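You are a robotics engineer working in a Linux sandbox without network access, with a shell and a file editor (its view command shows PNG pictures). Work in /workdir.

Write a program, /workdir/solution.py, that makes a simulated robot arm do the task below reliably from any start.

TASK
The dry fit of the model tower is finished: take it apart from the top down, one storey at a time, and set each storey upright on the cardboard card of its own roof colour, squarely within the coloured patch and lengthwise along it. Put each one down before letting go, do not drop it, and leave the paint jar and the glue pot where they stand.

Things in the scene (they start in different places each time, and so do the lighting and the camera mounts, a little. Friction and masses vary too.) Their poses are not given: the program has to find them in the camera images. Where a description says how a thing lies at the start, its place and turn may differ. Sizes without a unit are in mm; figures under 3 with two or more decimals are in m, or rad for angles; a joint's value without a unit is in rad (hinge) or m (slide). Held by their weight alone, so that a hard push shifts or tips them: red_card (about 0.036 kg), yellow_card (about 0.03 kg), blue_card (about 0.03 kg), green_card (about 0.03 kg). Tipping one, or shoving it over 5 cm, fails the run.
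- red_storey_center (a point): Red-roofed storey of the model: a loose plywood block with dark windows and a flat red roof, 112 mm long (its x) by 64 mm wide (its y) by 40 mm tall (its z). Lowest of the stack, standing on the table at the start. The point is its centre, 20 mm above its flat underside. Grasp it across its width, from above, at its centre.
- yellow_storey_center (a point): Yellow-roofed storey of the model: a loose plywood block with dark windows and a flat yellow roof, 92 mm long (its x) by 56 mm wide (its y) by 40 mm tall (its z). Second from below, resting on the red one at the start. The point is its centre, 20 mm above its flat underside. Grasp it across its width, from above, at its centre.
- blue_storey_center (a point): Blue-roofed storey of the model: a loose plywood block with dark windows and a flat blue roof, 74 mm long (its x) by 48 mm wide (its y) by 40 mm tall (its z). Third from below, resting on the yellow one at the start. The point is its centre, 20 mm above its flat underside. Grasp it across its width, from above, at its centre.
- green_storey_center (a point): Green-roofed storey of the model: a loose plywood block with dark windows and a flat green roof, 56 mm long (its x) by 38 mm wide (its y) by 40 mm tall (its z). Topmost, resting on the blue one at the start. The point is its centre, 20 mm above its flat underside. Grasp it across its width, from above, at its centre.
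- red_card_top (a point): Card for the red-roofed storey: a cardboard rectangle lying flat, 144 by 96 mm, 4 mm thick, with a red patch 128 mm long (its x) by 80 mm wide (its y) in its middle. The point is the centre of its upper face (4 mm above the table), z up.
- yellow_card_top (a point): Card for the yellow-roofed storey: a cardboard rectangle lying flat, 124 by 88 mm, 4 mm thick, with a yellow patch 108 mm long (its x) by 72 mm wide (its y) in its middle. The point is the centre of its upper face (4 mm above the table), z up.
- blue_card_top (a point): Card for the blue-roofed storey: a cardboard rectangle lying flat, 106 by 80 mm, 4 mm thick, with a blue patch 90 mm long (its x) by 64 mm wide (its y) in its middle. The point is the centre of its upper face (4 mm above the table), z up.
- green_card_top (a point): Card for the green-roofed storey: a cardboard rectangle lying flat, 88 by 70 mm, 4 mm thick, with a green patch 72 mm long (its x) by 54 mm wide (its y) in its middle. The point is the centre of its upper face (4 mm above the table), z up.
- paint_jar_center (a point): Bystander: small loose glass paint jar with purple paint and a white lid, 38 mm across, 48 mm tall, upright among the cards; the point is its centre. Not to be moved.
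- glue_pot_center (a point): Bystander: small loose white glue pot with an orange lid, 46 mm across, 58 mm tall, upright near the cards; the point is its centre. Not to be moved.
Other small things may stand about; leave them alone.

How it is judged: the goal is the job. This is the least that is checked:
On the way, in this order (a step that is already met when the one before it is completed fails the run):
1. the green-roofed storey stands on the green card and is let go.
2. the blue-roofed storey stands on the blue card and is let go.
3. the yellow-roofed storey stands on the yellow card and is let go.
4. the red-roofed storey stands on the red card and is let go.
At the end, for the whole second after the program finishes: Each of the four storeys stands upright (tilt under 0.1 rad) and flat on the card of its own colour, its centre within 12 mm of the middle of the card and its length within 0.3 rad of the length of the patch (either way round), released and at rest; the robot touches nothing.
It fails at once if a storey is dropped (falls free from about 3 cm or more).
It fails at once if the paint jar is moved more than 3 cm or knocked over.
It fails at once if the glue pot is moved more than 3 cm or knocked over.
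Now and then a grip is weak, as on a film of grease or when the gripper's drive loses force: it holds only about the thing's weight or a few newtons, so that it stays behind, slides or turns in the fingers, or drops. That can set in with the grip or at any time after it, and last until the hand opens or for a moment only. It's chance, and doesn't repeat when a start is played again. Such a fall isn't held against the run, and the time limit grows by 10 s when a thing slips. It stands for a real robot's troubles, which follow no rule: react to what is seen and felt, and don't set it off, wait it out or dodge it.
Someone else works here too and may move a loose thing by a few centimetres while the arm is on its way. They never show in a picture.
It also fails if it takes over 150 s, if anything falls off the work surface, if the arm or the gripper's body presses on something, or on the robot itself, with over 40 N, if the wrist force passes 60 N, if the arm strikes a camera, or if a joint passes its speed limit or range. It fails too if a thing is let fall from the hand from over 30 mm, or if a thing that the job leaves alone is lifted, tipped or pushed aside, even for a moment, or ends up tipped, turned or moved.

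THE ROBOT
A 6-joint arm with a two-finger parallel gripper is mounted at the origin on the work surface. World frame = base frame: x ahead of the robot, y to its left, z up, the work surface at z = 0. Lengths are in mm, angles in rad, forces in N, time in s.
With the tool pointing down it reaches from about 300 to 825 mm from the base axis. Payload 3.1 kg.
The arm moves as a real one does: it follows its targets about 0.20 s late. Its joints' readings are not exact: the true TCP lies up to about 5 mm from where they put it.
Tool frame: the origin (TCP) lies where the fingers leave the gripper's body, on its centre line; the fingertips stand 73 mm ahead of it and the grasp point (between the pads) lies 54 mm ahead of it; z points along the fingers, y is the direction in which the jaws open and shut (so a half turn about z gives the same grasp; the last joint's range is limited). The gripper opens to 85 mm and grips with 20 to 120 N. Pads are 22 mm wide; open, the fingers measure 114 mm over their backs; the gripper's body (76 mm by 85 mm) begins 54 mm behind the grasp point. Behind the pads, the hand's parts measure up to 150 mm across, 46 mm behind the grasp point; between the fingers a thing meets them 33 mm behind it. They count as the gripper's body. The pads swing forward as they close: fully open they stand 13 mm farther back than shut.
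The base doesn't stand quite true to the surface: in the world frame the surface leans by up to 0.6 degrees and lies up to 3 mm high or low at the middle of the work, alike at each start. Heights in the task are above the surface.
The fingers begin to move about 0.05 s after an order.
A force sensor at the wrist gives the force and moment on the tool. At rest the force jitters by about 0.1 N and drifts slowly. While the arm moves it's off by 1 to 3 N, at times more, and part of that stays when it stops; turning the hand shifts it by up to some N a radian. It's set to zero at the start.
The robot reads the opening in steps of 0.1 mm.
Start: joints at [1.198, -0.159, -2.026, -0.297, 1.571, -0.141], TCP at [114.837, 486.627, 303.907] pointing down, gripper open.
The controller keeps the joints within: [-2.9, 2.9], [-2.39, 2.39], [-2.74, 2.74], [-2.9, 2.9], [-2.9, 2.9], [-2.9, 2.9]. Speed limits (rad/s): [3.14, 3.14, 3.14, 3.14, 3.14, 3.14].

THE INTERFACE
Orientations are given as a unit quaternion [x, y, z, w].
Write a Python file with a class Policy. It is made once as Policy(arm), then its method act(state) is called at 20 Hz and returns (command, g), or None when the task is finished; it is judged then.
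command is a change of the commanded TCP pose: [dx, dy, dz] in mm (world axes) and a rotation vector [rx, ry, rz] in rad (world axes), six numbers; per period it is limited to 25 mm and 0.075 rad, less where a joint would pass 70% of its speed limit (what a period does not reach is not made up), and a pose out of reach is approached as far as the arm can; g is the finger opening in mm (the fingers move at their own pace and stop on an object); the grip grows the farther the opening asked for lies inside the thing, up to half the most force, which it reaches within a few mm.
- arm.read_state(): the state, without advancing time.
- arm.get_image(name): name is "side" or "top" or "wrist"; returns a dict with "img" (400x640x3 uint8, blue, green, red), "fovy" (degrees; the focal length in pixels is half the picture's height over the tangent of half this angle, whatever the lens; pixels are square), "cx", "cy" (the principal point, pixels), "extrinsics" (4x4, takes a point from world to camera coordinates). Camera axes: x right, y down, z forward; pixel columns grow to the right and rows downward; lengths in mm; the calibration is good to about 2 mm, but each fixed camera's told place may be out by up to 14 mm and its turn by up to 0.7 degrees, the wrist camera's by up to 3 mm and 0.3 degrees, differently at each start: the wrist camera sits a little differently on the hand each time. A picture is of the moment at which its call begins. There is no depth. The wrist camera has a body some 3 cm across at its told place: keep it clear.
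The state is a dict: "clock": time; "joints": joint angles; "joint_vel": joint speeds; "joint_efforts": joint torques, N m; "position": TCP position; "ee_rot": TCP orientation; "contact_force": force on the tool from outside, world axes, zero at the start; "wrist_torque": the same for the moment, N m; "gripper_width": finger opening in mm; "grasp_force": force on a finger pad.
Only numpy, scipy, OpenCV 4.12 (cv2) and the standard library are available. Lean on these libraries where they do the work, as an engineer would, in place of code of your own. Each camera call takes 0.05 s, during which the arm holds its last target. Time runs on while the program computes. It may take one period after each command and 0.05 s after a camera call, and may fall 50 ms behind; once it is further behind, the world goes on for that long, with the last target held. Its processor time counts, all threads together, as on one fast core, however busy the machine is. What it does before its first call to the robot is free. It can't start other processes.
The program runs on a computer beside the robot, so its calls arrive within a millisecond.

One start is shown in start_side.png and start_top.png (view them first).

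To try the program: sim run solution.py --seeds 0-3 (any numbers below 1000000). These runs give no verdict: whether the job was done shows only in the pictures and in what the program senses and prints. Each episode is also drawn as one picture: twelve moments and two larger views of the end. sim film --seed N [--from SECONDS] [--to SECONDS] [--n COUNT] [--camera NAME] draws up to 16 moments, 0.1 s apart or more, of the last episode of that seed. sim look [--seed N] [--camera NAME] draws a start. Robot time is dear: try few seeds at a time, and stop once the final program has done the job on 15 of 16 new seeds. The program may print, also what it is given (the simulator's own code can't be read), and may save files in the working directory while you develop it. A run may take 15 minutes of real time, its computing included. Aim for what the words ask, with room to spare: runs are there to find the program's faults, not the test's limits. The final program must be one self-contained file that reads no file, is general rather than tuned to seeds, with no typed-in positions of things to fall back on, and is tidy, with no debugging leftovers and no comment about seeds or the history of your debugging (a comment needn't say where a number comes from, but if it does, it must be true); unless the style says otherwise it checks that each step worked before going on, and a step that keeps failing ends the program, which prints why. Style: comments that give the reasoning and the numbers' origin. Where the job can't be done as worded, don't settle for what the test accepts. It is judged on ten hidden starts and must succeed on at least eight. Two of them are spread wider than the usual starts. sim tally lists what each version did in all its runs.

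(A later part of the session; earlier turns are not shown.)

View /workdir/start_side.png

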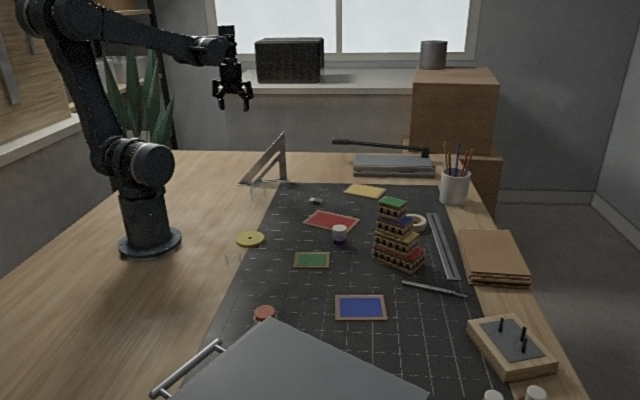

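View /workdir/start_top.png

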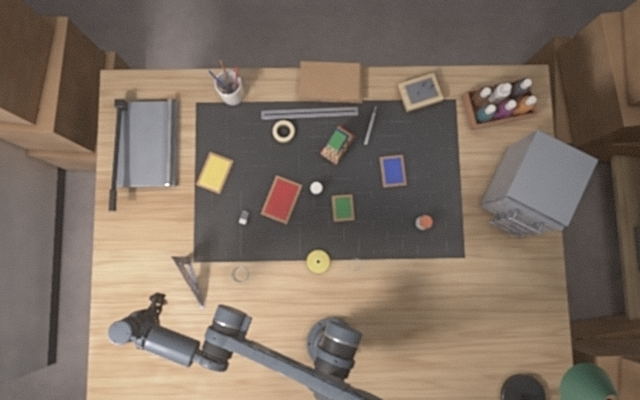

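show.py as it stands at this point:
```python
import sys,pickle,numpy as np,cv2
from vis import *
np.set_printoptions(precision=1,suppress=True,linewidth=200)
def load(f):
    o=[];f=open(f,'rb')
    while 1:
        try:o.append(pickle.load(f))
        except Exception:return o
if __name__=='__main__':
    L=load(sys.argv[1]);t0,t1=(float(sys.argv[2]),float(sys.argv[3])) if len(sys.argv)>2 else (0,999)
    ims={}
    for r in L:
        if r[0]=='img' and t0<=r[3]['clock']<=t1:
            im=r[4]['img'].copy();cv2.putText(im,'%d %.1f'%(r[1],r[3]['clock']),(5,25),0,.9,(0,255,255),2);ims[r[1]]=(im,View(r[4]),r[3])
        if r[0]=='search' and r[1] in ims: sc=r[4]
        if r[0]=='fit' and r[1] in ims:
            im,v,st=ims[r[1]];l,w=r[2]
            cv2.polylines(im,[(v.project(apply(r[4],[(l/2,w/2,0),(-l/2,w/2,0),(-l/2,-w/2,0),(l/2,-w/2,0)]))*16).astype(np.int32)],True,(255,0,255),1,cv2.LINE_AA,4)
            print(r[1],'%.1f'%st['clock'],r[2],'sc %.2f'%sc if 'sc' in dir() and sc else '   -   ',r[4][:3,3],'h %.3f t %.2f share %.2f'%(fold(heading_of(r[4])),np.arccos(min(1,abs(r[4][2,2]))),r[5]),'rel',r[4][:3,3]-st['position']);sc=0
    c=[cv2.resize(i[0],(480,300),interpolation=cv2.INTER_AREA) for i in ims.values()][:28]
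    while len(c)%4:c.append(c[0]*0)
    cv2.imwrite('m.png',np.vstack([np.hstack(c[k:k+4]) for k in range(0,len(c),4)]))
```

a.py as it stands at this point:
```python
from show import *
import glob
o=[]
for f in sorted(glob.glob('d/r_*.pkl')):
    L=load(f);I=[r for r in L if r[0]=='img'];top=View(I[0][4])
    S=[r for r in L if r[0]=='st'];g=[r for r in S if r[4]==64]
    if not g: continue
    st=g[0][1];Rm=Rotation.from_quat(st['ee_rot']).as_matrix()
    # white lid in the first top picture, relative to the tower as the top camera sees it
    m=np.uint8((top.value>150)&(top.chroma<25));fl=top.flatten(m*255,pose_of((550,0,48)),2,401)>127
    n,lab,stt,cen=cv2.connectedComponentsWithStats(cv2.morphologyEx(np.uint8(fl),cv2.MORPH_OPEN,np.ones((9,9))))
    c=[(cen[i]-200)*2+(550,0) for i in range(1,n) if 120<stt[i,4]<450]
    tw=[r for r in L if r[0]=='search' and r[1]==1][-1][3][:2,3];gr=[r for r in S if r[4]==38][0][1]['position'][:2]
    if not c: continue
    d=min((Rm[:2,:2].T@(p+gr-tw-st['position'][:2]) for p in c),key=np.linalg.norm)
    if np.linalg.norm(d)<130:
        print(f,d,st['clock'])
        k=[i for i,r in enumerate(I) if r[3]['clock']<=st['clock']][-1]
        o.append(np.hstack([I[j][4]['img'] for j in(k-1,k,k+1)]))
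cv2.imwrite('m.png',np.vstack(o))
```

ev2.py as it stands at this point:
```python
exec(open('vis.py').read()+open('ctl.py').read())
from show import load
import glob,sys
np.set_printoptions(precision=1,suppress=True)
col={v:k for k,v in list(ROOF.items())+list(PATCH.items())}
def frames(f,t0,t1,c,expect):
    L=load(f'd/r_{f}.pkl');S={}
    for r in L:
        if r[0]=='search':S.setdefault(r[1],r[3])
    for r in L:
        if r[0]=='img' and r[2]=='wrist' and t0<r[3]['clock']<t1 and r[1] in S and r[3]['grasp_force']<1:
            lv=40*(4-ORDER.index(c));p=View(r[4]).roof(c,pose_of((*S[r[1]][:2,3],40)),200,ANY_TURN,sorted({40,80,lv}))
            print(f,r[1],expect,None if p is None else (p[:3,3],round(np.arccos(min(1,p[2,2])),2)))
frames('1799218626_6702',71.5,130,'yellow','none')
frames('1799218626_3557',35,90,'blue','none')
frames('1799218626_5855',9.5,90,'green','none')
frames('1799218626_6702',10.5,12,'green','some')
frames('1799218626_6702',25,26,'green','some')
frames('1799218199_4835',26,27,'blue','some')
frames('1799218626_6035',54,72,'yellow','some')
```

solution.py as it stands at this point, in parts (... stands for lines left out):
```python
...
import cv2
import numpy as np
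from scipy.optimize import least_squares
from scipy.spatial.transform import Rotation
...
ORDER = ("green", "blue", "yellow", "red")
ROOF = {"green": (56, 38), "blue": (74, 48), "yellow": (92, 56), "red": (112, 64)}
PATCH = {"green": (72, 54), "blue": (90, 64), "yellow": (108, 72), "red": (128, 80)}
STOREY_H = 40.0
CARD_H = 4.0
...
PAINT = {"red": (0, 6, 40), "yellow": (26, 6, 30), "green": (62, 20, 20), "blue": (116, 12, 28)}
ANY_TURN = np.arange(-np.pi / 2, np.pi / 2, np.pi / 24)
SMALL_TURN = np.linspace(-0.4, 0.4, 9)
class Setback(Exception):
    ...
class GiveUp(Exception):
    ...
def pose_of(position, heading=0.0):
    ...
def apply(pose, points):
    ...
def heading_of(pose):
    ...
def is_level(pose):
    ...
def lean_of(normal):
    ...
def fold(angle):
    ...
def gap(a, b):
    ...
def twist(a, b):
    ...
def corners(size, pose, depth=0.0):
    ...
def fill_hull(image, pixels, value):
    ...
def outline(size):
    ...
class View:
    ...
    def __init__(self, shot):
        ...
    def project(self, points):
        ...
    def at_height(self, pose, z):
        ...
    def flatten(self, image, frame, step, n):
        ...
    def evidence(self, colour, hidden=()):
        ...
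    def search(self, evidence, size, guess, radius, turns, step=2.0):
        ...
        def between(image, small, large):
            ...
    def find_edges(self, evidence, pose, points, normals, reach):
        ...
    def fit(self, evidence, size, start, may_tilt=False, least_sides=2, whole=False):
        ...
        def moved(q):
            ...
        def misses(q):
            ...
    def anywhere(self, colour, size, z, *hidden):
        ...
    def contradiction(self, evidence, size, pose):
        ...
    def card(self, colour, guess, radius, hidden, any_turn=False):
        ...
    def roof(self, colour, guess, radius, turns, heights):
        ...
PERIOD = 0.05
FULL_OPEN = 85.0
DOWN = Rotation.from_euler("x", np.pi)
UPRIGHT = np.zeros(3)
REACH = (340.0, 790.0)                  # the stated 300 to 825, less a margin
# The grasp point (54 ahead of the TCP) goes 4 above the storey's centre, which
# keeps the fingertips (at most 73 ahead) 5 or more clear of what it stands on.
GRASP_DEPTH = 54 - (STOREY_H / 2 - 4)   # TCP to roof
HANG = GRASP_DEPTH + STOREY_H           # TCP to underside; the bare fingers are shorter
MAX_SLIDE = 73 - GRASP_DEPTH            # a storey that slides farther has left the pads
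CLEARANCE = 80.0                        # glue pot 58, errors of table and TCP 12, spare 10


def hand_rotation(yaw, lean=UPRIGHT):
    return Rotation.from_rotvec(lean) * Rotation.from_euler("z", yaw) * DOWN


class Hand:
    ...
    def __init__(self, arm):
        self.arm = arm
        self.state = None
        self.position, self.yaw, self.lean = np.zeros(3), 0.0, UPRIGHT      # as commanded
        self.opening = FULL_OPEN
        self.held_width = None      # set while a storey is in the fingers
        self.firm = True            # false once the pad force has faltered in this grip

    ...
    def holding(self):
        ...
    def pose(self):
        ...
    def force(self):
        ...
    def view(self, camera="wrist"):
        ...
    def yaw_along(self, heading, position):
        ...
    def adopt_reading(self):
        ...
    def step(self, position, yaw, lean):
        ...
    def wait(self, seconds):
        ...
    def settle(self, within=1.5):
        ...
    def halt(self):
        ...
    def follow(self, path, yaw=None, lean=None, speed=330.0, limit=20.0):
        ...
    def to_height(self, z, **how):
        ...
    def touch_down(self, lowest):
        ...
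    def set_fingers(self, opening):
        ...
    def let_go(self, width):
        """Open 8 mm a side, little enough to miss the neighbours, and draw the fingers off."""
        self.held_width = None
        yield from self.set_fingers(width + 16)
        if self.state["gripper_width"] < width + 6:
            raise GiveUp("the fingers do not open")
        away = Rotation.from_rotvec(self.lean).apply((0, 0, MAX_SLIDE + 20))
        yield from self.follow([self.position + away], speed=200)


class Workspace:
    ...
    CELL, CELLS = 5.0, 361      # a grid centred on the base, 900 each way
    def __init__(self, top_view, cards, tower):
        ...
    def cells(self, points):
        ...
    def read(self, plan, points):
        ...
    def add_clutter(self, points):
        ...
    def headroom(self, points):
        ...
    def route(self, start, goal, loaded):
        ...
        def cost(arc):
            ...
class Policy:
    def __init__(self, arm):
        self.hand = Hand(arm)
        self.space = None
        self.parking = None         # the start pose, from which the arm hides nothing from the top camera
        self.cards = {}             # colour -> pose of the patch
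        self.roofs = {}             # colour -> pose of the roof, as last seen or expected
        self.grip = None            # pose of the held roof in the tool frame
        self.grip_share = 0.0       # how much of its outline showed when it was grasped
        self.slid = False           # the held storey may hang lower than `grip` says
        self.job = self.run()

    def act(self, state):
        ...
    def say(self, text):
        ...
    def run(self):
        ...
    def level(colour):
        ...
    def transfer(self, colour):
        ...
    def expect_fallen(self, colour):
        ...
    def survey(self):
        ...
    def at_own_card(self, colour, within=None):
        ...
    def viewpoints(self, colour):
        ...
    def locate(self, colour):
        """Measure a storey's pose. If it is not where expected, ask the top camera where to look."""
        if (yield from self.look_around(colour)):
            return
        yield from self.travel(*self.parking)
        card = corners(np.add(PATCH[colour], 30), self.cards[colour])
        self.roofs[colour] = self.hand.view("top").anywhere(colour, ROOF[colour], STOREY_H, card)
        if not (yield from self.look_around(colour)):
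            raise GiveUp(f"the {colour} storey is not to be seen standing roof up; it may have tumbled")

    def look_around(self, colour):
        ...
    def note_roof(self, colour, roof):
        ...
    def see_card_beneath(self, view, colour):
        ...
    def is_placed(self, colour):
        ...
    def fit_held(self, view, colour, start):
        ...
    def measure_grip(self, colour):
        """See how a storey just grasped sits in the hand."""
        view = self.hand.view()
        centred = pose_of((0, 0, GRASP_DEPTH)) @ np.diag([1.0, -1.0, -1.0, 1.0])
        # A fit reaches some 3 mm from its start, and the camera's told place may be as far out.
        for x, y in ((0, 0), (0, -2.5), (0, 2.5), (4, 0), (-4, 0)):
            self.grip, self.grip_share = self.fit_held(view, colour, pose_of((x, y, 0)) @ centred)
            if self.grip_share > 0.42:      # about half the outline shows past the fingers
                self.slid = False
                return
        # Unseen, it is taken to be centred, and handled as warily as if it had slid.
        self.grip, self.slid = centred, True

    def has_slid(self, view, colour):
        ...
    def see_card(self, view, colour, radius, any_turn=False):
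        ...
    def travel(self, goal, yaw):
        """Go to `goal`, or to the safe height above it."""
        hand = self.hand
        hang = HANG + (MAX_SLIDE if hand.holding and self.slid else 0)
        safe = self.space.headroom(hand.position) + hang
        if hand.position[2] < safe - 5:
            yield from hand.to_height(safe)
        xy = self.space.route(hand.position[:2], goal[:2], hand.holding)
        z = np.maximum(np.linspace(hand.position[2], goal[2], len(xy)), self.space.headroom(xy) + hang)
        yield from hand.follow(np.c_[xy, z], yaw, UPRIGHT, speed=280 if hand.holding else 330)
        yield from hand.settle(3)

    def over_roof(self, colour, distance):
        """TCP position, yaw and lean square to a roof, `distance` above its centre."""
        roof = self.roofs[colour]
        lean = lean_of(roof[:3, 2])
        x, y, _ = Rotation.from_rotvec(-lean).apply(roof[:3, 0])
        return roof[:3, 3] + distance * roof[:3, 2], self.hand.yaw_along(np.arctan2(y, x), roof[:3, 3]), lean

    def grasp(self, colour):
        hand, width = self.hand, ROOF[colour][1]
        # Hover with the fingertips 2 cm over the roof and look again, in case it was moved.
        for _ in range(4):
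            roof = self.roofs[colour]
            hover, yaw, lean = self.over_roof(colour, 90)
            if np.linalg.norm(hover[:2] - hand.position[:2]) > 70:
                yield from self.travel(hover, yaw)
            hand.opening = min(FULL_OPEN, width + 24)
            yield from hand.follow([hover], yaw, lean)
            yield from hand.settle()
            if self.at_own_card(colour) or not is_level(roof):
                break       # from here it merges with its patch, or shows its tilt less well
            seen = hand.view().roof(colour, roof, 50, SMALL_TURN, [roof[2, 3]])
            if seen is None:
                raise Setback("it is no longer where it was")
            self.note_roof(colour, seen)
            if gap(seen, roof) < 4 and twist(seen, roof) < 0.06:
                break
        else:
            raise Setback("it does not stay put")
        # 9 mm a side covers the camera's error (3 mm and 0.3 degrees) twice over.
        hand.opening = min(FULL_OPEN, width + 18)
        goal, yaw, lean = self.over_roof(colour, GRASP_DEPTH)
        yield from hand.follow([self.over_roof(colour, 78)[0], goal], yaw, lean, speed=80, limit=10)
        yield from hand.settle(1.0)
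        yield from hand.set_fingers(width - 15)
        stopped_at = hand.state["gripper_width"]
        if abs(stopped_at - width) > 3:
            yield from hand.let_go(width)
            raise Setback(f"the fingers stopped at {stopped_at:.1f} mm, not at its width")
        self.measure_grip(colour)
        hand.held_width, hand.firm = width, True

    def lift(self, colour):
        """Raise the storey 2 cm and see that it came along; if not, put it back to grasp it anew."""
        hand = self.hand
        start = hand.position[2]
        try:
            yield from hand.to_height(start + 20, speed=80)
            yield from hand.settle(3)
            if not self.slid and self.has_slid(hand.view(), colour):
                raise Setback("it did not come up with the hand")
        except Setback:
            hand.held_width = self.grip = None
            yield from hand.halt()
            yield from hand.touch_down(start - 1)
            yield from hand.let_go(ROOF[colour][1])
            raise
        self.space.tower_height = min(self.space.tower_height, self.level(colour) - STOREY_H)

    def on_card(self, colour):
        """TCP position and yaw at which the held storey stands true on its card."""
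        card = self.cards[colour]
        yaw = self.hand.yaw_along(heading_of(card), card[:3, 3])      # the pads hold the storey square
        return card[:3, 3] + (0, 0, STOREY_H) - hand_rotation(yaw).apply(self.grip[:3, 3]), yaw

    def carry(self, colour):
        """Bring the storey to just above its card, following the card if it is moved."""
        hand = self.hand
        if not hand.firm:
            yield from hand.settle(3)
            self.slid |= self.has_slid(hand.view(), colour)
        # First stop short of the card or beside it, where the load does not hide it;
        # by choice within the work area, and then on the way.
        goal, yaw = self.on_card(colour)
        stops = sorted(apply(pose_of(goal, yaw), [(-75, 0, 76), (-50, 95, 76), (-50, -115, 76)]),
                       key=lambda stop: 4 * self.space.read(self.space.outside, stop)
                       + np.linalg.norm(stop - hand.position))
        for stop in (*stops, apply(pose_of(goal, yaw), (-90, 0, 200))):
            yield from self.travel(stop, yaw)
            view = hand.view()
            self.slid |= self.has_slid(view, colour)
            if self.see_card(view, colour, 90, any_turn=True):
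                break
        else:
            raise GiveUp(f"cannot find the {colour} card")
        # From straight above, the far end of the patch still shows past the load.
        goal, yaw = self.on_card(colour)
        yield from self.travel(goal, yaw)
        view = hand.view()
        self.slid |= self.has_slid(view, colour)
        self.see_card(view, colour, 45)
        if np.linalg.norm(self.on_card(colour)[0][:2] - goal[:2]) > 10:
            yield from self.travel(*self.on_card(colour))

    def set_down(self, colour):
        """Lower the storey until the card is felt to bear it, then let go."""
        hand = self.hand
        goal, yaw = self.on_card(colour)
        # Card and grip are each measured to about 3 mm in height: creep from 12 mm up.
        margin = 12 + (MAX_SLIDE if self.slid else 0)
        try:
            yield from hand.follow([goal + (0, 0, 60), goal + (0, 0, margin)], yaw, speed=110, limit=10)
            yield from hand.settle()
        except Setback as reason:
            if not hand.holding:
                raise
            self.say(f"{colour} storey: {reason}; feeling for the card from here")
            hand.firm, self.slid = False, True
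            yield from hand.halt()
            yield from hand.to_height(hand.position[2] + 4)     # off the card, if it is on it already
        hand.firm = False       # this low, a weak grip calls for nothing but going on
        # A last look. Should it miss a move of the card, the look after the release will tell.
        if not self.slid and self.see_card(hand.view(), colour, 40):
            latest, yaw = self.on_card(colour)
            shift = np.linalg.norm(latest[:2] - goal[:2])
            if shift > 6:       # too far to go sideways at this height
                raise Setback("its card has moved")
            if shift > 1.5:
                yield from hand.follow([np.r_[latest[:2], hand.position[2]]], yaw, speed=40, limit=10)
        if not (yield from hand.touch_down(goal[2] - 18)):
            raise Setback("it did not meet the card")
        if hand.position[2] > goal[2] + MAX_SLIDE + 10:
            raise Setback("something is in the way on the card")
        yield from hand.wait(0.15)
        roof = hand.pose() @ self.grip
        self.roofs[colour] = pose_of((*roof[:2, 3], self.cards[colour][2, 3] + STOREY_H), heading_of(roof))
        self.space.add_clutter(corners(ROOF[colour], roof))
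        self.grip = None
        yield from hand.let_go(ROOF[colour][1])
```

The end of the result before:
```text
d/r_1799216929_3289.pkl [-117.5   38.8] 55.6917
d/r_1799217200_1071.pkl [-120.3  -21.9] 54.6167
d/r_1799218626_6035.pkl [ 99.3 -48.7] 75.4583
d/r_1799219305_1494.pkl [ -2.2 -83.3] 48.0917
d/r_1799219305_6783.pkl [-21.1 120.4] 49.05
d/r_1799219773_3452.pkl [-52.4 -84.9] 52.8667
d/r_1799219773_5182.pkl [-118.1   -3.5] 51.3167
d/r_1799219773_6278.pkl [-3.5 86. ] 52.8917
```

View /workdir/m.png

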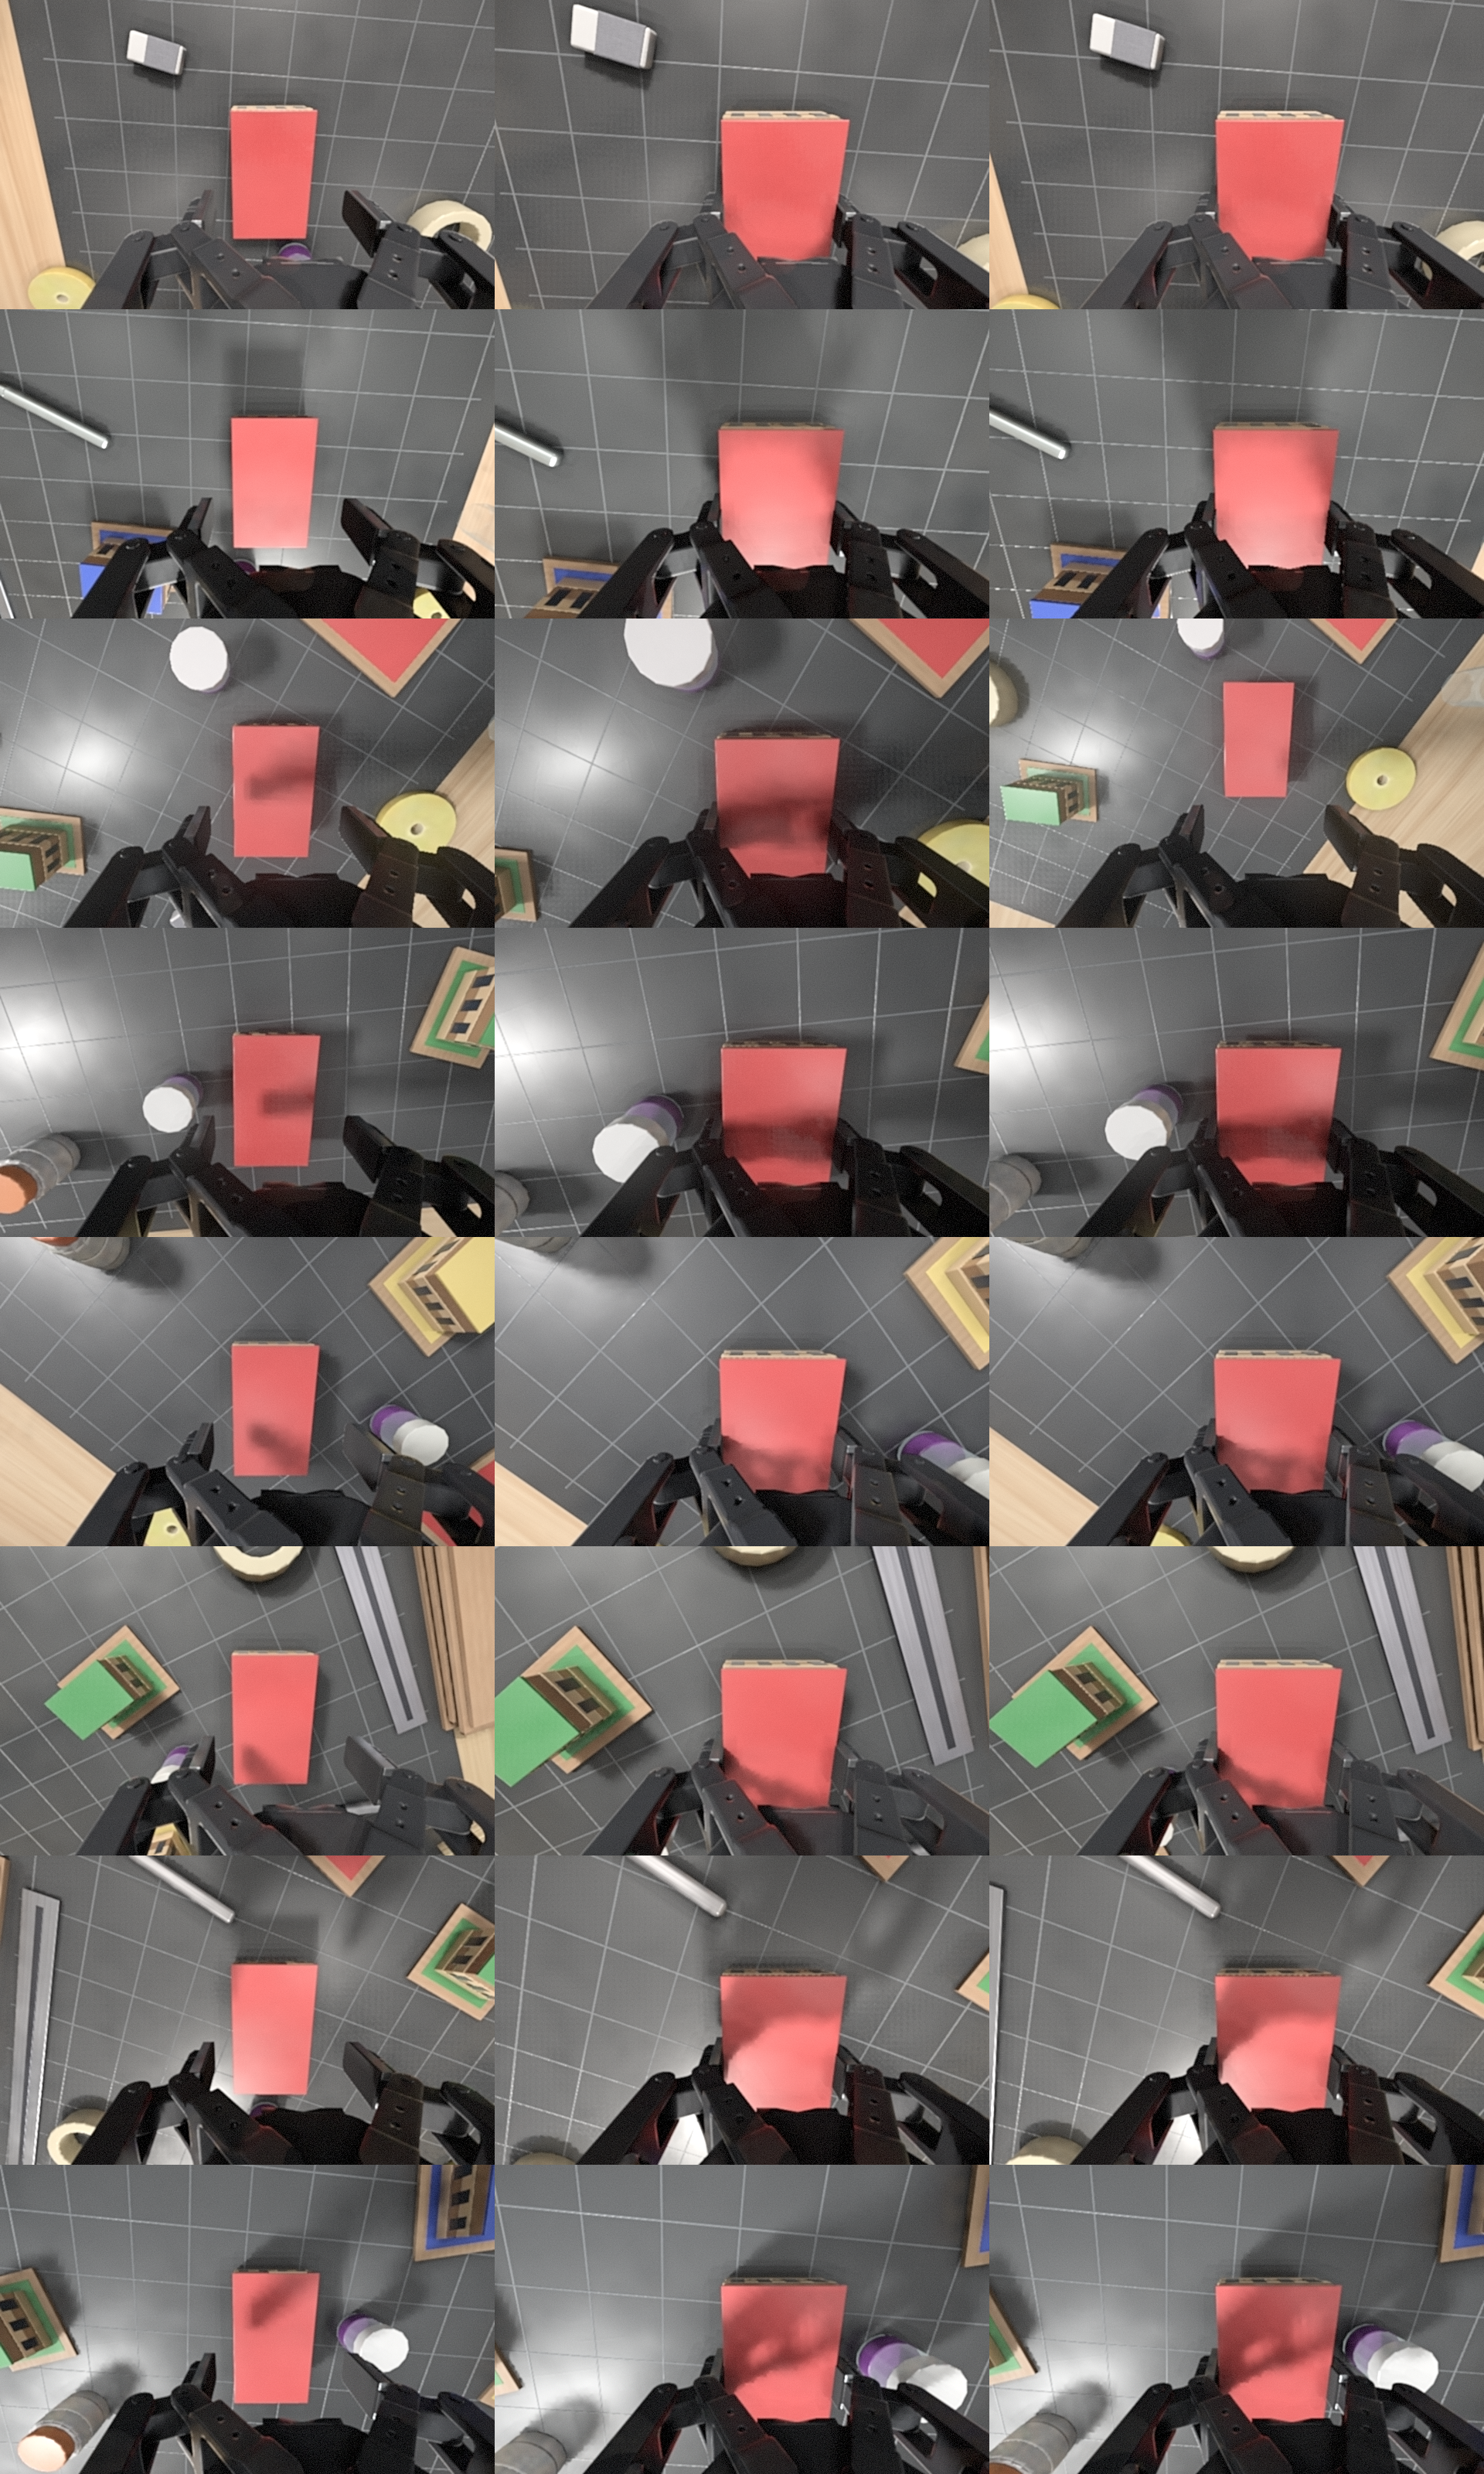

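```bash
cd /workdir; cat > a.py <<'E'
from show import *
for f,t in(('1799219305_1494',48.09),('1799219773_6278',52.89)):
    L=load(f'd/r_{f}.pkl');I=[r for r in L if r[0]=='img'];k=[i for i,r in enumerate(I) if r[3]['clock']<=t][-1]
    c=I[k][3]['position'];z=[r for r in L if r[0]=='fit' and r[1]==I[k][1]][0][4][2,3]+8
    for j in(k-2,k-1,k,k+1):
        v=View(I[j][4]);m=np.uint8((v.value>185)&(v.chroma<20))*255
        fl=np.uint8(v.flatten(m,pose_of((*c[:2],z)),.5,561)>127)
        fl=cv2.morphologyEx(fl,cv2.MORPH_OPEN,np.ones((9,9)))
        for q in cv2.findContours(fl,0,1)[0]:
            (x,y),r=cv2.minEnclosingCircle(q)
            if 30<r<48:print(f,I[j][3]['clock'],np.array([x-280,y-280])/2,round(r/2,1),round(np.hypot(x-280,y-280)/2,1))
    print(np.array([r[1]['contact_force'] for r in L if r[0]=='st' and t-1.2<r[1]['clock']<t-.2]).T)
E
python3 a.py
```

```text
1799219305_1494 45.3417 [ 2.4 93.9] 22.8 94.0
1799219305_1494 46.3917 [-6.6 98.7] 23.9 98.9
1799219305_1494 48.0917 [ 72.  136.6] 23.7 154.4
[[ 5.9  5.6  5.6  5.5  5.7  5.1  5.7  5.9  5.4  6.2  5.7  5.5  5.7  5.7  5.9  5.5  5.7  5.9  5.9  5.8]
 [-3.4 -3.  -3.6 -3.  -3.8 -3.4 -3.5 -3.2 -3.5 -3.5 -3.1 -3.3 -3.2 -3.1 -3.3 -3.  -2.9 -3.  -3.  -2.9]
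 [ 0.1  0.7  0.4  0.4  0.2  0.1  0.2 -0.2  0.3 -0.  -0.2 -0.4 -0.4 -0.2 -0.   0.1  0.3  0.3  0.2  0.1]]
1799219773_6278 52.8917 [ -10.5 -128. ] 18.4 128.4
[[-0.1  0.6  0.1  0.4 -0.3 -0.   0.  -0.3  0.  -0.  -0.2  0.2  0.   0.1  0.1 -0.   0.3  0.2  0.1  0.1]
 [ 1.6  1.8  1.7  1.5  1.4  1.5  1.9  1.6  1.6  1.7  1.7  1.5  1.5  1.8  2.2  1.9  1.5  1.7  1.9  1.8]
 [ 0.4  0.4  0.   0.5  0.5  0.2 -0.1  0.1  0.   0.1  0.2  0.2  0.1  0.   0.2  0.3  0.3  0.4  0.4  0.4]]
```

```bash
cd /workdir; cat > a.py <<'E'
from show import *
o=[]
for f,t,d in(('1799219305_1494',48.09,1),('1799219773_6278',52.89,1)):
    L=load(f'd/r_{f}.pkl');I=[r for r in L if r[0]=='img'];k=[i for i,r in enumerate(I) if r[3]['clock']<=t][-1]
    st=I[k][3];Rm=Rotation.from_quat(st['ee_rot']).as_matrix();c=st['position'].copy();c[2]-=38+40
    for dz in(0,48):
        row=[]
        for j in(k-2,k-1,k,k+1):
            im=View(I[j][4]).flatten(I[j][4]['img'],pose_of(c+(0,0,dz),heading_of(Rm))@pose_of((0,85 if d*(f[-1]=='4') else -85,0)),.35,400)
            for g in range(-60,61,20):
                p=int(200+g/.35);cv2.line(im,(p,0),(p,400),(0,255,255));cv2.line(im,(0,p),(400,p),(0,255,255))
            row.append(im)
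        o.append(np.hstack(row))
cv2.imwrite('m.png',np.vstack(o))
E
python3 a.py
```

View /workdir/m.png

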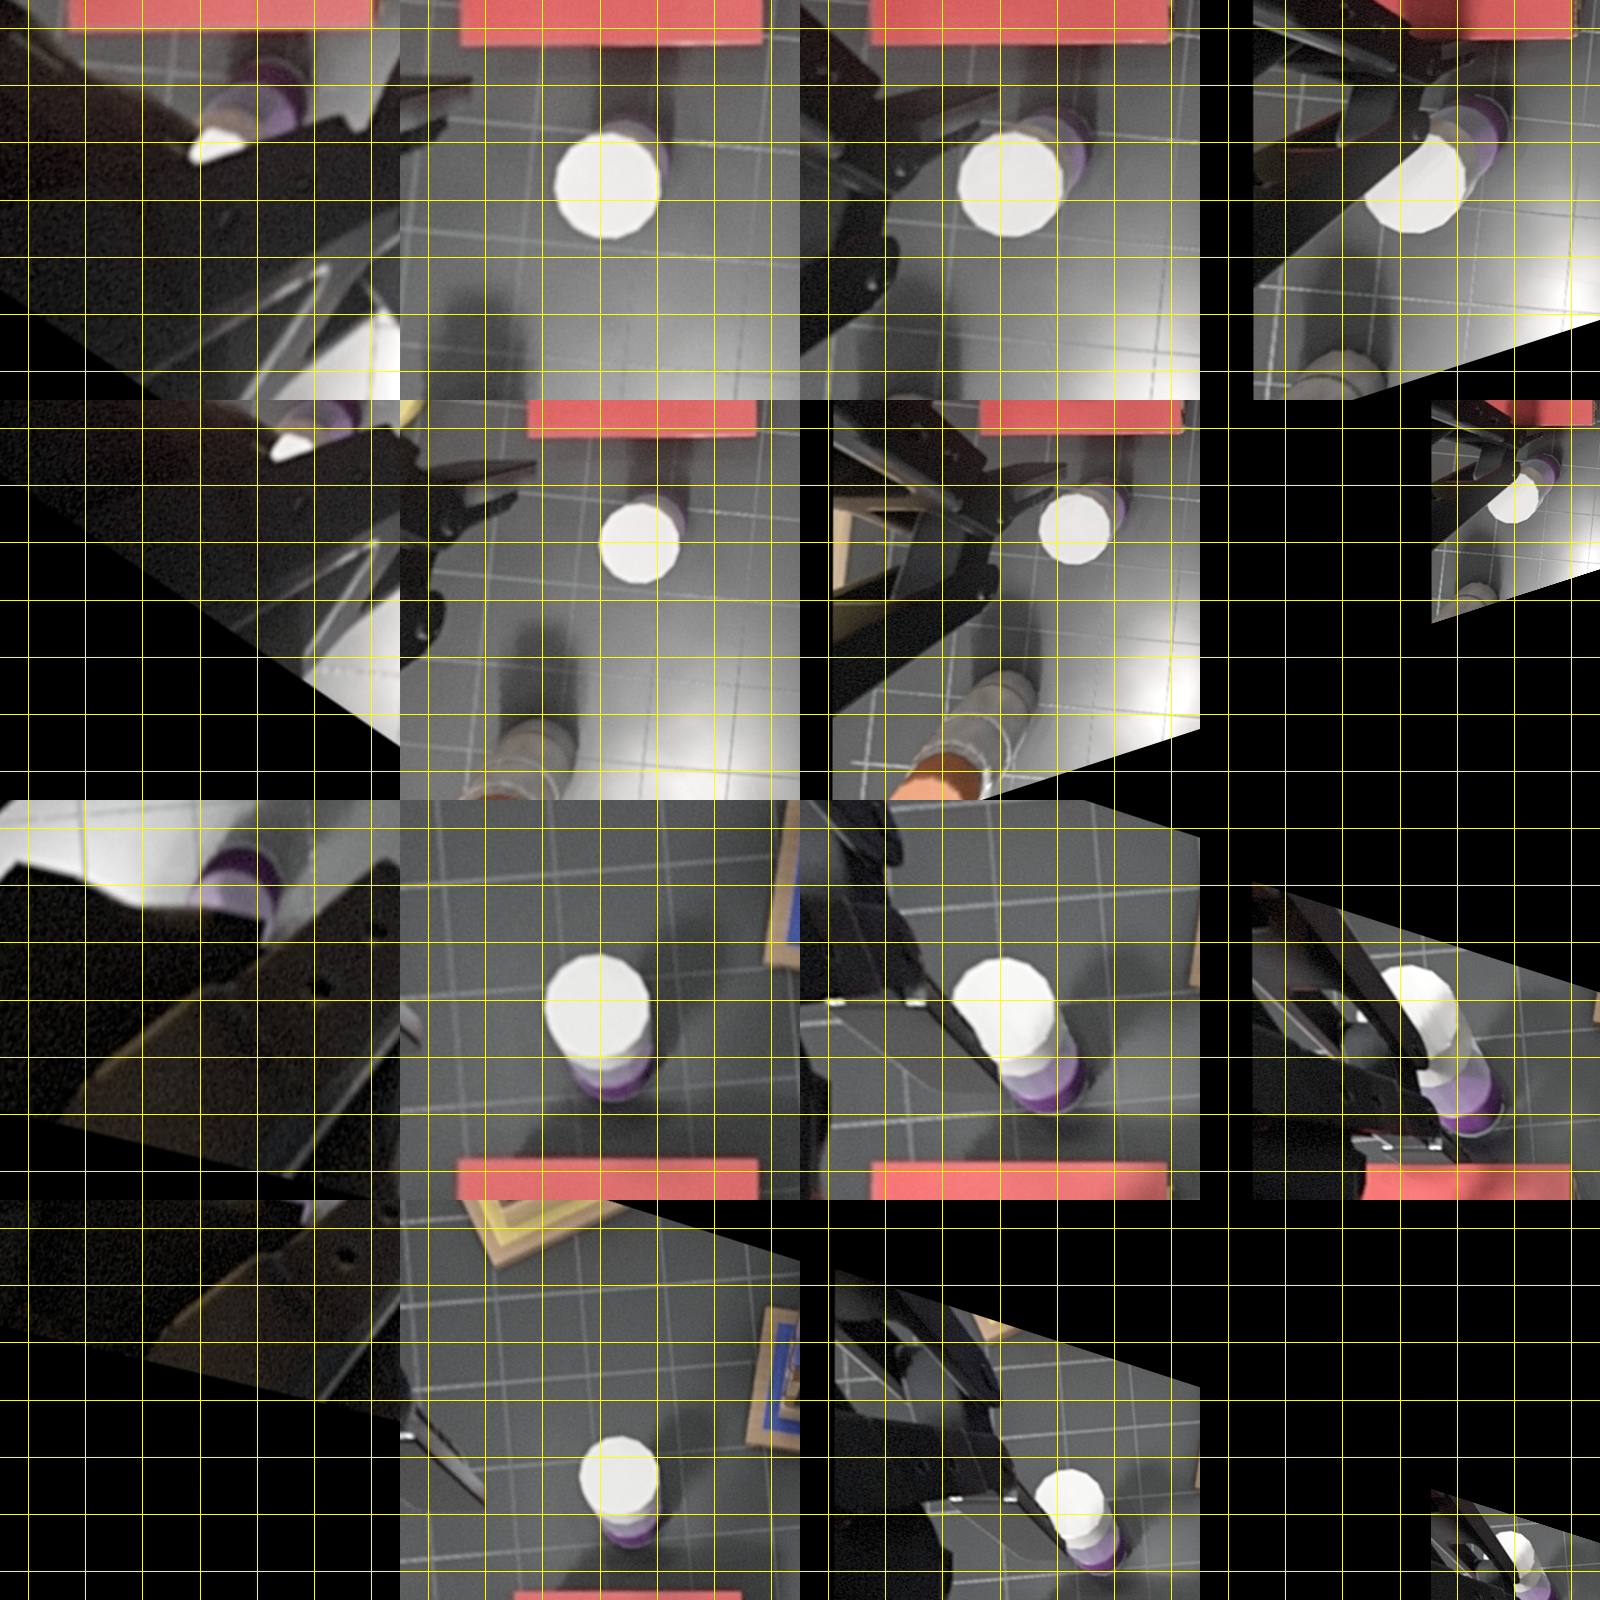

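```bash
cd /workdir; python3 - <<'E'
def rep(a,b):
    global s
    assert s.count(a)==1,a
    s=s.replace(a,b)
s=open('ctl.py').read()
rep('''CLEARANCE = 80.0 ''','''# Room on each side of a storey for the open fingers: more than the wrist camera's error
# (3 mm and 0.3 degrees), yet with 15 mm thick fingers clear of a jar 3 cm beside it.
FINGER_GAP = 6.5
CLEARANCE = 80.0 ''')
rep('''MAX_SLIDE = 73 - GRASP_DEPTH            # a storey that slides farther has left the pads
''','''MAX_SLIDE = 73 - GRASP_DEPTH            # a storey that slides farther has left the pads
CLEARANCE = 80.0                        # glue pot 58, errors of table and TCP 12, spare 10
''')
rep('''FINGER_GAP = 6.5
CLEARANCE = 80.0                        # glue pot 58, errors of table and TCP 12, spare 10
''','''FINGER_GAP = 6.5
''')
rep('''"""Open 8 mm a side, little enough to miss the neighbours, and draw the fingers off."""''','''"""Open just clear of a storey and draw the fingers off it."""''')
rep("self.set_fingers(width + 16)","self.set_fingers(width + 2 * FINGER_GAP)")
rep('''        # 9 mm a side covers the camera's error (3 mm and 0.3 degrees) twice over.
        hand.opening = min(FULL_OPEN, width + 18)
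''','''        hand.opening = width + 2 * FINGER_GAP
''')
rep("hand.opening = min(FULL_OPEN, width + 24)","hand.opening = min(FULL_OPEN, width + 24)       # wide enough not to hide the roof")
rep('''        return roof[:3, 3] + distance * roof[:3, 2], self.hand.yaw_along(np.arctan2(y, x), roof[:3, 3]), lean
''','''        yaw = self.hand.yaw_along(np.arctan2(y, x), roof[:3, 3])
        return roof[:3, 3] - hand_rotation(yaw, lean).apply((0, self.midline, distance)), yaw, lean
''')
rep('''        self.slid = False           #''','''        self.midline = 0.0          # the tool y at which the camera sees the middle between the fingers
        self.slid = False           #''')
rep('''                self.slid = False
                return
''','''                # The fingers centre it, so an offset across them is the camera's own error.
                self.slid, self.midline = False, np.clip(self.grip[1, 3], -3, 3)
                return
''')
rep("centred = pose_of((0, 0, GRASP_DEPTH))","centred = pose_of((0, self.midline, GRASP_DEPTH))")
rep('''        yield from self.travel(*self.parking)
''','''        yield from self.hand.to_height(max(self.hand.position[2], self.parking[0][2]))
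        yield from self.travel(*self.parking)
''')
a=s.index("    def carry(");b=s.index("    def set_down(")
s=s[:a]+'''    def look_ahead(self, colour, radius, any_turn=False):
        """Check the grip and measure the card in one picture. False if the card does not show."""
        view = self.hand.view()
        self.slid |= self.has_slid(view, colour)
        return self.see_card(view, colour, radius, any_turn)

    def find_card(self, colour):
        """Stop short of the card or beside it, where the load does not hide it, and measure it."""
        goal, yaw = self.on_card(colour)
        above = pose_of(goal + (0, 0, CLEARANCE - CARD_H), yaw)
        # By choice within the work area, and then on the way. The last resort is from higher up.
        stops = sorted(apply(above, [(-75, 0, 0), (-50, 95, 0), (-50, -115, 0)]),
                       key=lambda stop: 4 * self.space.read(self.space.outside, stop)
                       + np.linalg.norm(stop - self.hand.position))
        for stop in (*stops, apply(above, (-90, 0, 120))):
            yield from self.travel(stop, yaw)
            if self.look_ahead(colour, 90, any_turn=True):
                return
        raise GiveUp(f"cannot find the {colour} card")

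    def carry(self, colour):
        """Bring the storey over its card, following the card if it is moved."""
        hand, card_seen = self.hand, False
        if not hand.firm:       # carrying on after a setback: see how things stand first
            yield from hand.settle(3)
            card_seen = self.look_ahead(colour, 45) and gap(hand.pose(), self.cards[colour]) < 150
        if not card_seen:
            yield from self.find_card(colour)
        # From straight above, the far end of the patch still shows past the load.
        goal, yaw = self.on_card(colour)
        yield from self.travel(goal, yaw)
        self.look_ahead(colour, 45)
        if np.linalg.norm(self.on_card(colour)[0][:2] - goal[:2]) > 10:
            yield from self.travel(*self.on_card(colour))

'''+s[b:]
rep('''            yield from hand.settle(3)
            card_seen = self.look_ahead(colour, 45) and gap(hand.pose(), self.cards[colour]) < 150
''','''            yield from hand.settle(3)
            view = hand.view()
            self.slid |= self.has_slid(view, colour)
            card_seen = gap(hand.pose(), self.cards[colour]) < 130 and self.see_card(view, colour, 45)
''')
rep('''            hand.held_width = self.grip = None
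''','''            hand.held_width = self.grip = None      # no more alarms from this grip
''')
rep('''        self.firm = True            # false once the pad force has faltered in this grip''','''        self.firm = True            # while true, a fall in the pad force interrupts the motion''')
open('ctl.py','w').write(s)
E
cat vis.py ctl.py > solution.py; python3 -m pyflakes solution.py 2>&1 | head; awk 'length>120' solution.py; wc solution.py; sed -n 1,60p solution.py; sed -n '/def card(/,/^def hand_rotation/p' solution.py; sed -n '/def at_own_card/,/def locate/p' solution.py
```

```text
  874  5709 45202 solution.py
"""Take the model tower apart and stand each storey on the card of its colour.

The top camera gives the rough layout. Every grasp and every set-down is then
measured with the wrist camera, by fitting a rectangle of known size to a roof
or a patch. The held roof and its card are measured by the same camera, so most
of that camera's mounting error drops out. Each storey is looked at on its card
before the next is begun. Units: mm, s, N, rad.
"""
import cv2
import numpy as np
from scipy.optimize import least_squares
from scipy.spatial.transform import Rotation

cv2.setNumThreads(1)

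# ---- The things (sizes from the task description) ----
ORDER = ("green", "blue", "yellow", "red")
ROOF = {"green": (56, 38), "blue": (74, 48), "yellow": (92, 56), "red": (112, 64)}
PATCH = {"green": (72, 54), "blue": (90, 64), "yellow": (108, 72), "red": (128, 80)}
STOREY_H = 40.0
CARD_H = 4.0

# Paint as (hue, hue tolerance, least chroma) in OpenCV's 8-bit units. Sample pictures
# put red at hue 1, yellow at 23 (up to 30 when overexposed), green at 62, blue at 115,
# and cardboard and wood at 14. The chroma limit shuts out the glow that bright paint
# casts on the mat; it is lowest for green, the dullest paint.
PAINT = {"red": (0, 6, 40), "yellow": (26, 6, 30), "green": (62, 20, 20), "blue": (116, 12, 28)}

ANY_TURN = np.arange(-np.pi / 2, np.pi / 2, np.pi / 24)
SMALL_TURN = np.linspace(-0.4, 0.4, 9)


class Setback(Exception):
    """A step did not work, but can be tried again."""


class GiveUp(Exception):
    """The job cannot go on."""


# ---- Geometry. A pose is a 4x4 matrix; a roof's or patch's x is its length, z is up. ----

def pose_of(position, heading=0.0):
    """Pose of a level frame whose x axis points along `heading`."""
    pose = np.eye(4)
    pose[:3, :3] = Rotation.from_euler("z", heading).as_matrix()
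    pose[:3, 3] = position
    return pose


def apply(pose, points):
    return np.asarray(points, float) @ pose[:3, :3].T + pose[:3, 3]


def heading_of(pose):
    return np.arctan2(pose[1, 0], pose[0, 0])


def is_level(pose):
    return pose[2, 2] > 0.999
    def card(self, colour, guess, radius, hidden, any_turn=False):
        """Pose of a card's patch near `guess`, or None.

        A half-hidden patch shares a corner with a rectangle laid across it, so the
        expected heading is tried first and a fit must agree with all that is in sight.
        """
        size, evidence = PATCH[colour], self.evidence(colour, hidden)
        for turns in (SMALL_TURN, ANY_TURN) if any_turn else (SMALL_TURN,):
            pose, share = self.fit(evidence, size, self.search(evidence, size, guess, radius, turns)[1])
            if share > 0.82 and abs(pose[2, 3] - CARD_H) < 18 and self.contradiction(evidence, size, pose) < 0.1:
                return pose
        return None

    def roof(self, colour, guess, radius, turns, heights):
        """Pose of a roof near `guess` at about one of `heights` (likeliest first), or None."""
        size, evidence = ROOF[colour], self.evidence(colour)
        level, tilted = [], []
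        for z in heights:
            place = guess.copy()
            place[2, 3] = z
            score, rough = self.search(evidence, size, place, radius, turns)
            # A bare patch looks much like a roof that is nearer, but its proportions differ.
            patch, share = self.fit(evidence, PATCH[colour], self.at_height(rough, CARD_H), least_sides=3)
            if share > 0.9 and abs(patch[2, 3] - CARD_H) < 18:
                evidence = self.evidence(colour, [corners(PATCH[colour], patch)])
                score, rough = self.search(evidence, size, place, radius, turns)
                level, tilted = [], []
            if score < 0.4:
                continue
            pose, share = self.fit(evidence, size, rough, least_sides=3, whole=True)
            if share > 0.88 and abs(pose[2, 3] - z) < 15:
                return pose
            level.append((share, pose))
            tilted.append(self.fit(evidence, size, rough, may_tilt=True, least_sides=4, whole=True)[::-1])
        # A storey that has slipped may lie askew on something. Tilt gives the fit
        # more freedom, so it has to earn a clearly better share.
        fits = level + [(share - 0.12, pose) for share, pose in tilted if pose[2, 2] > np.cos(0.7)]
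        fits = [fit for fit in fits if fit[0] > 0.7 and STOREY_H - 15 < fit[1][2, 3] < max(heights) + 30]
        if not fits:
            return None
        pose = max(fits, key=lambda fit: fit[0])[1]
        # Level roofs fit with tilts of up to 0.1, so a small tilt is not believed.
        return pose if pose[2, 2] < np.cos(0.13) else pose_of(pose[:3, 3], heading_of(pose))


# ---- The hand ----
PERIOD = 0.05
FULL_OPEN = 85.0
DOWN = Rotation.from_euler("x", np.pi)
UPRIGHT = np.zeros(3)
REACH = (340.0, 790.0)                  # the stated 300 to 825, less a margin
# The grasp point (54 ahead of the TCP) goes 4 above the storey's centre, which
# keeps the fingertips (at most 73 ahead) 5 or more clear of what it stands on.
GRASP_DEPTH = 54 - (STOREY_H / 2 - 4)   # TCP to roof
HANG = GRASP_DEPTH + STOREY_H           # TCP to underside; the bare fingers are shorter
MAX_SLIDE = 73 - GRASP_DEPTH            # a storey that slides farther has left the pads
CLEARANCE = 80.0                        # glue pot 58, errors of table and TCP 12, spare 10
# Room on each side of a storey for the open fingers: more than the wrist camera's error
# (3 mm and 0.3 degrees), yet with 15 mm thick fingers clear of a jar 3 cm beside it.
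FINGER_GAP = 6.5


def hand_rotation(yaw, lean=UPRIGHT):
    def at_own_card(self, colour, within=None):
        """Whether a storey is down by its card; by default, near enough to overlap the patch in a picture."""
        roof = self.roofs[colour]
        return gap(roof, self.cards[colour]) < (within or 0.8 * PATCH[colour][0]) and roof[2, 3] < 1.5 * STOREY_H

    def viewpoints(self, colour):
        """Hand poses (position, yaw) from which to look for a storey, best first."""
        centre, heading = self.roofs[colour][:3, 3], heading_of(self.roofs[colour])
        if not self.at_own_card(colour):
            yaw = self.hand.yaw_along(heading, centre)
            yield apply(pose_of(centre, yaw), (-35, 0, 140)), yaw
        # Seen across a corner, a roof is parted from the patch of its own colour below it:
        # by its walls on the near sides and by parallax on the far ones. The camera sits
        # 72 along x and -20 along y in the tool frame, so these offsets put the storey
        # 30 degrees to one side in the picture, clear of the fingers. They also escape glare.
        slanted = []
        for turn in (-0.9, 0.9):
            yaw = self.hand.yaw_along(heading + turn, centre)
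            for side in (-1, 1):
                position = apply(pose_of(centre, yaw), (-50, 125 * side - 20, 150))
                if REACH[0] < np.hypot(*position[:2]) < REACH[1]:
                    effort = self.space.read(self.space.outside, position) + 30 * abs(yaw - self.hand.yaw)
                    slanted.append((effort, position, yaw))
        for _, position, yaw in sorted(slanted, key=lambda entry: entry[0]):
            yield position, yaw

    def locate(self, colour):
```

```bash
cd /workdir; python3 - <<'E'
def rep(a,b):
    global s
    assert s.count(a)==1,a
    s=s.replace(a,b)
s=open('vis.py').read()
a=s.index("        level, tilted = [], []\n        for z");b=s.index("        if not fits:")
s=s[:a]+'''        fits, bare = [], None
        for z in heights:
            place = guess.copy()
            place[2, 3] = z
            score, rough = self.search(evidence, size, place, radius, turns)
            # A bare patch looks much like a roof that is nearer, but its proportions differ.
            patch, share = self.fit(evidence, PATCH[colour], self.at_height(rough, CARD_H), least_sides=3)
            if share > 0.9 and abs(patch[2, 3] - CARD_H) < 18:
                bare, evidence = patch, self.evidence(colour, [corners(PATCH[colour], patch)])
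                score, rough = self.search(evidence, size, place, radius, turns)
            if score < 0.4:
                continue
            pose, share = self.fit(evidence, size, rough, least_sides=3, whole=True)
            if share > 0.88 and abs(pose[2, 3] - z) < 15:
                return pose
            fits.append((share, pose))
            # A storey that has slipped may lie askew on something. Tilt gives the fit
            # more freedom, so it has to earn a clearly better share.
            pose, share = self.fit(evidence, size, rough, may_tilt=True, least_sides=4, whole=True)
            fits.append((share - 0.12, pose))
        fits = [(share, pose) for share, pose in fits
                if share > 0.7 and pose[2, 2] > np.cos(0.7) and STOREY_H - 15 < pose[2, 3] < max(heights) + 30
                and (bare is None or gap(self.at_height(pose, bare[2, 3]), bare) > 25)]
'''+s[b:]
open('vis.py','w').write(s)
s=open('ctl.py').read()
rep('''            if seen is None:
                raise Setback("it is no longer where it was")
''','''            if seen is None:
                if self.missed is not None and gap(self.missed, roof) < 4:
                    break       # found here twice from other viewpoints: glare must be spoiling this one
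                self.missed = roof
                raise Setback("it does not show where it was")
''')
rep('''        self.grip = None            # pose of the held''','''        self.missed = None          # a roof's pose that the close look before a grasp did not confirm
        self.grip = None            # pose of the held''')
rep('''        self.measure_grip(colour)
''','''        self.missed = None
        self.measure_grip(colour)
''')
open('ctl.py','w').write(s)
E
cat vis.py ctl.py > solution.py; python3 ev2.py | grep -v 'none None'; md5sum solution.py; sim run solution.py --seeds 100-103
```

```text
1799218626_6702 6 some (array([416.8, 130.1,  48.2]), np.float64(0.17))
1799218626_6702 12 some (array([392.6, 172.6,  49.5]), np.float64(0.0))
1799218199_4835 14 some (array([594.4, 207.2,  44.7]), np.float64(0.0))
1799218626_6035 31 some (array([585.1,  25. ,  38.4]), np.float64(0.0))
1799218626_6035 35 some (array([615.7, -53.8,  42.6]), np.float64(0.0))
c7946ff4cad2cfecc8b7972fd753e7ec  solution.py
seed 100: ran (66.88 s, 0.43 s of it while the program computed)
  peaks (forces smoothed over 0.04 s; joint_speed as a share of its limit): {'wrist_N': 11.03, 'joint_speed': 0.46}
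  printed:
    [ 17.5 s] green storey stands 0.6 mm and 0.003 rad off true
    [ 30.2 s] blue storey stands 0.5 mm and 0.006 rad off true
    [ 44.1 s] yellow storey stands 0.3 mm and 0.002 rad off true
    [ 59.2 s] red storey stands 1.8 mm and 0.006 rad off true
    [ 61.4 s] green storey stands 0.9 mm and 0.004 rad off true
    [ 63.2 s] blue storey stands 0.6 mm and 0.005 rad off true
    [ 65.5 s] yellow storey stands 0.2 mm and 0.004 rad off true
    [ 65.5 s] done: each storey was seen standing on its card
seed 101: ran (67.75 s, 0.35 s of it while the program computed)
  peaks (forces smoothed over 0.04 s; joint_speed as a share of its limit): {'wrist_N': 8.53, 'joint_speed': 0.45}
  printed:
    [ 16.7 s] green storey stands 1.4 mm and 0.004 rad off true
    [ 30.4 s] blue storey stands 1.1 mm and 0.004 rad off true
    [ 45.7 s] yellow storey stands 0.1 mm and 0.001 rad off true
    [ 59.4 s] red storey stands 0.5 mm and 0.004 rad off true
    [ 62.1 s] green storey stands 1.3 mm and 0.007 rad off true
    [ 64.7 s] blue storey stands 0.7 mm and 0.002 rad off true
    [ 66.4 s] yellow storey stands 0.1 mm and 0.002 rad off true
    [ 66.4 s] done: each storey was seen standing on its card
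seed 102: ran (68.71 s, 0.31 s of it while the program computed)
  peaks (forces smoothed over 0.04 s; joint_speed as a share of its limit): {'wrist_N': 8.71, 'joint_speed': 0.44}; upsets: ['green_card was moved 26 mm at 9.7 s']
  printed:
    [ 17.1 s] green storey stands 1.6 mm and 0.011 rad off true
    [ 32.1 s] blue storey stands 0.4 mm and 0.008 rad off true
    [ 47.0 s] yellow storey stands 0.1 mm and 0.000 rad off true
    [ 60.1 s] red storey stands 0.5 mm and 0.002 rad off true
    [ 62.9 s] green storey stands 1.6 mm and 0.010 rad off true
    [ 64.1 s] blue storey stands 1.3 mm and 0.004 rad off true
    [ 67.4 s] yellow storey stands 0.0 mm and 0.001 rad off true
    [ 67.4 s] done: each storey was seen standing on its card
seed 103: ran (69.44 s, 0.39 s of it while the program computed)
  peaks (forces smoothed over 0.04 s; joint_speed as a share of its limit): {'wrist_N': 10.74, 'joint_speed': 0.44}; upsets: ['green_card was moved 18 mm at 5.8 s']
  printed:
    [ 15.4 s] green storey stands 1.2 mm and 0.010 rad off true
    [ 21.1 s] blue storey: the grip went weak
    [ 26.4 s] blue storey: the grip went weak
    [ 35.3 s] blue storey stands 0.9 mm and 0.003 rad off true
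    [ 49.2 s] yellow storey stands 0.3 mm and 0.003 rad off true
    [ 62.6 s] red storey stands 0.3 mm and 0.003 rad off true
    [ 65.2 s] green storey stands 0.7 mm and 0.003 rad off true
    [ 66.8 s] blue storey stands 0.8 mm and 0.005 rad off true
    [ 68.0 s] yellow storey stands 0.3 mm and 0.001 rad off true
    [ 68.0 s] done: each storey was seen standing on its card
seed 100 drawn, picture: /workdir/pics/film_30_100.png
seed 101 drawn, picture: /workdir/pics/film_30_101.png
seed 102 drawn, picture: /workdir/pics/film_30_102.png
seed 103 drawn, picture: /workdir/pics/film_30_103.png
4 run
```

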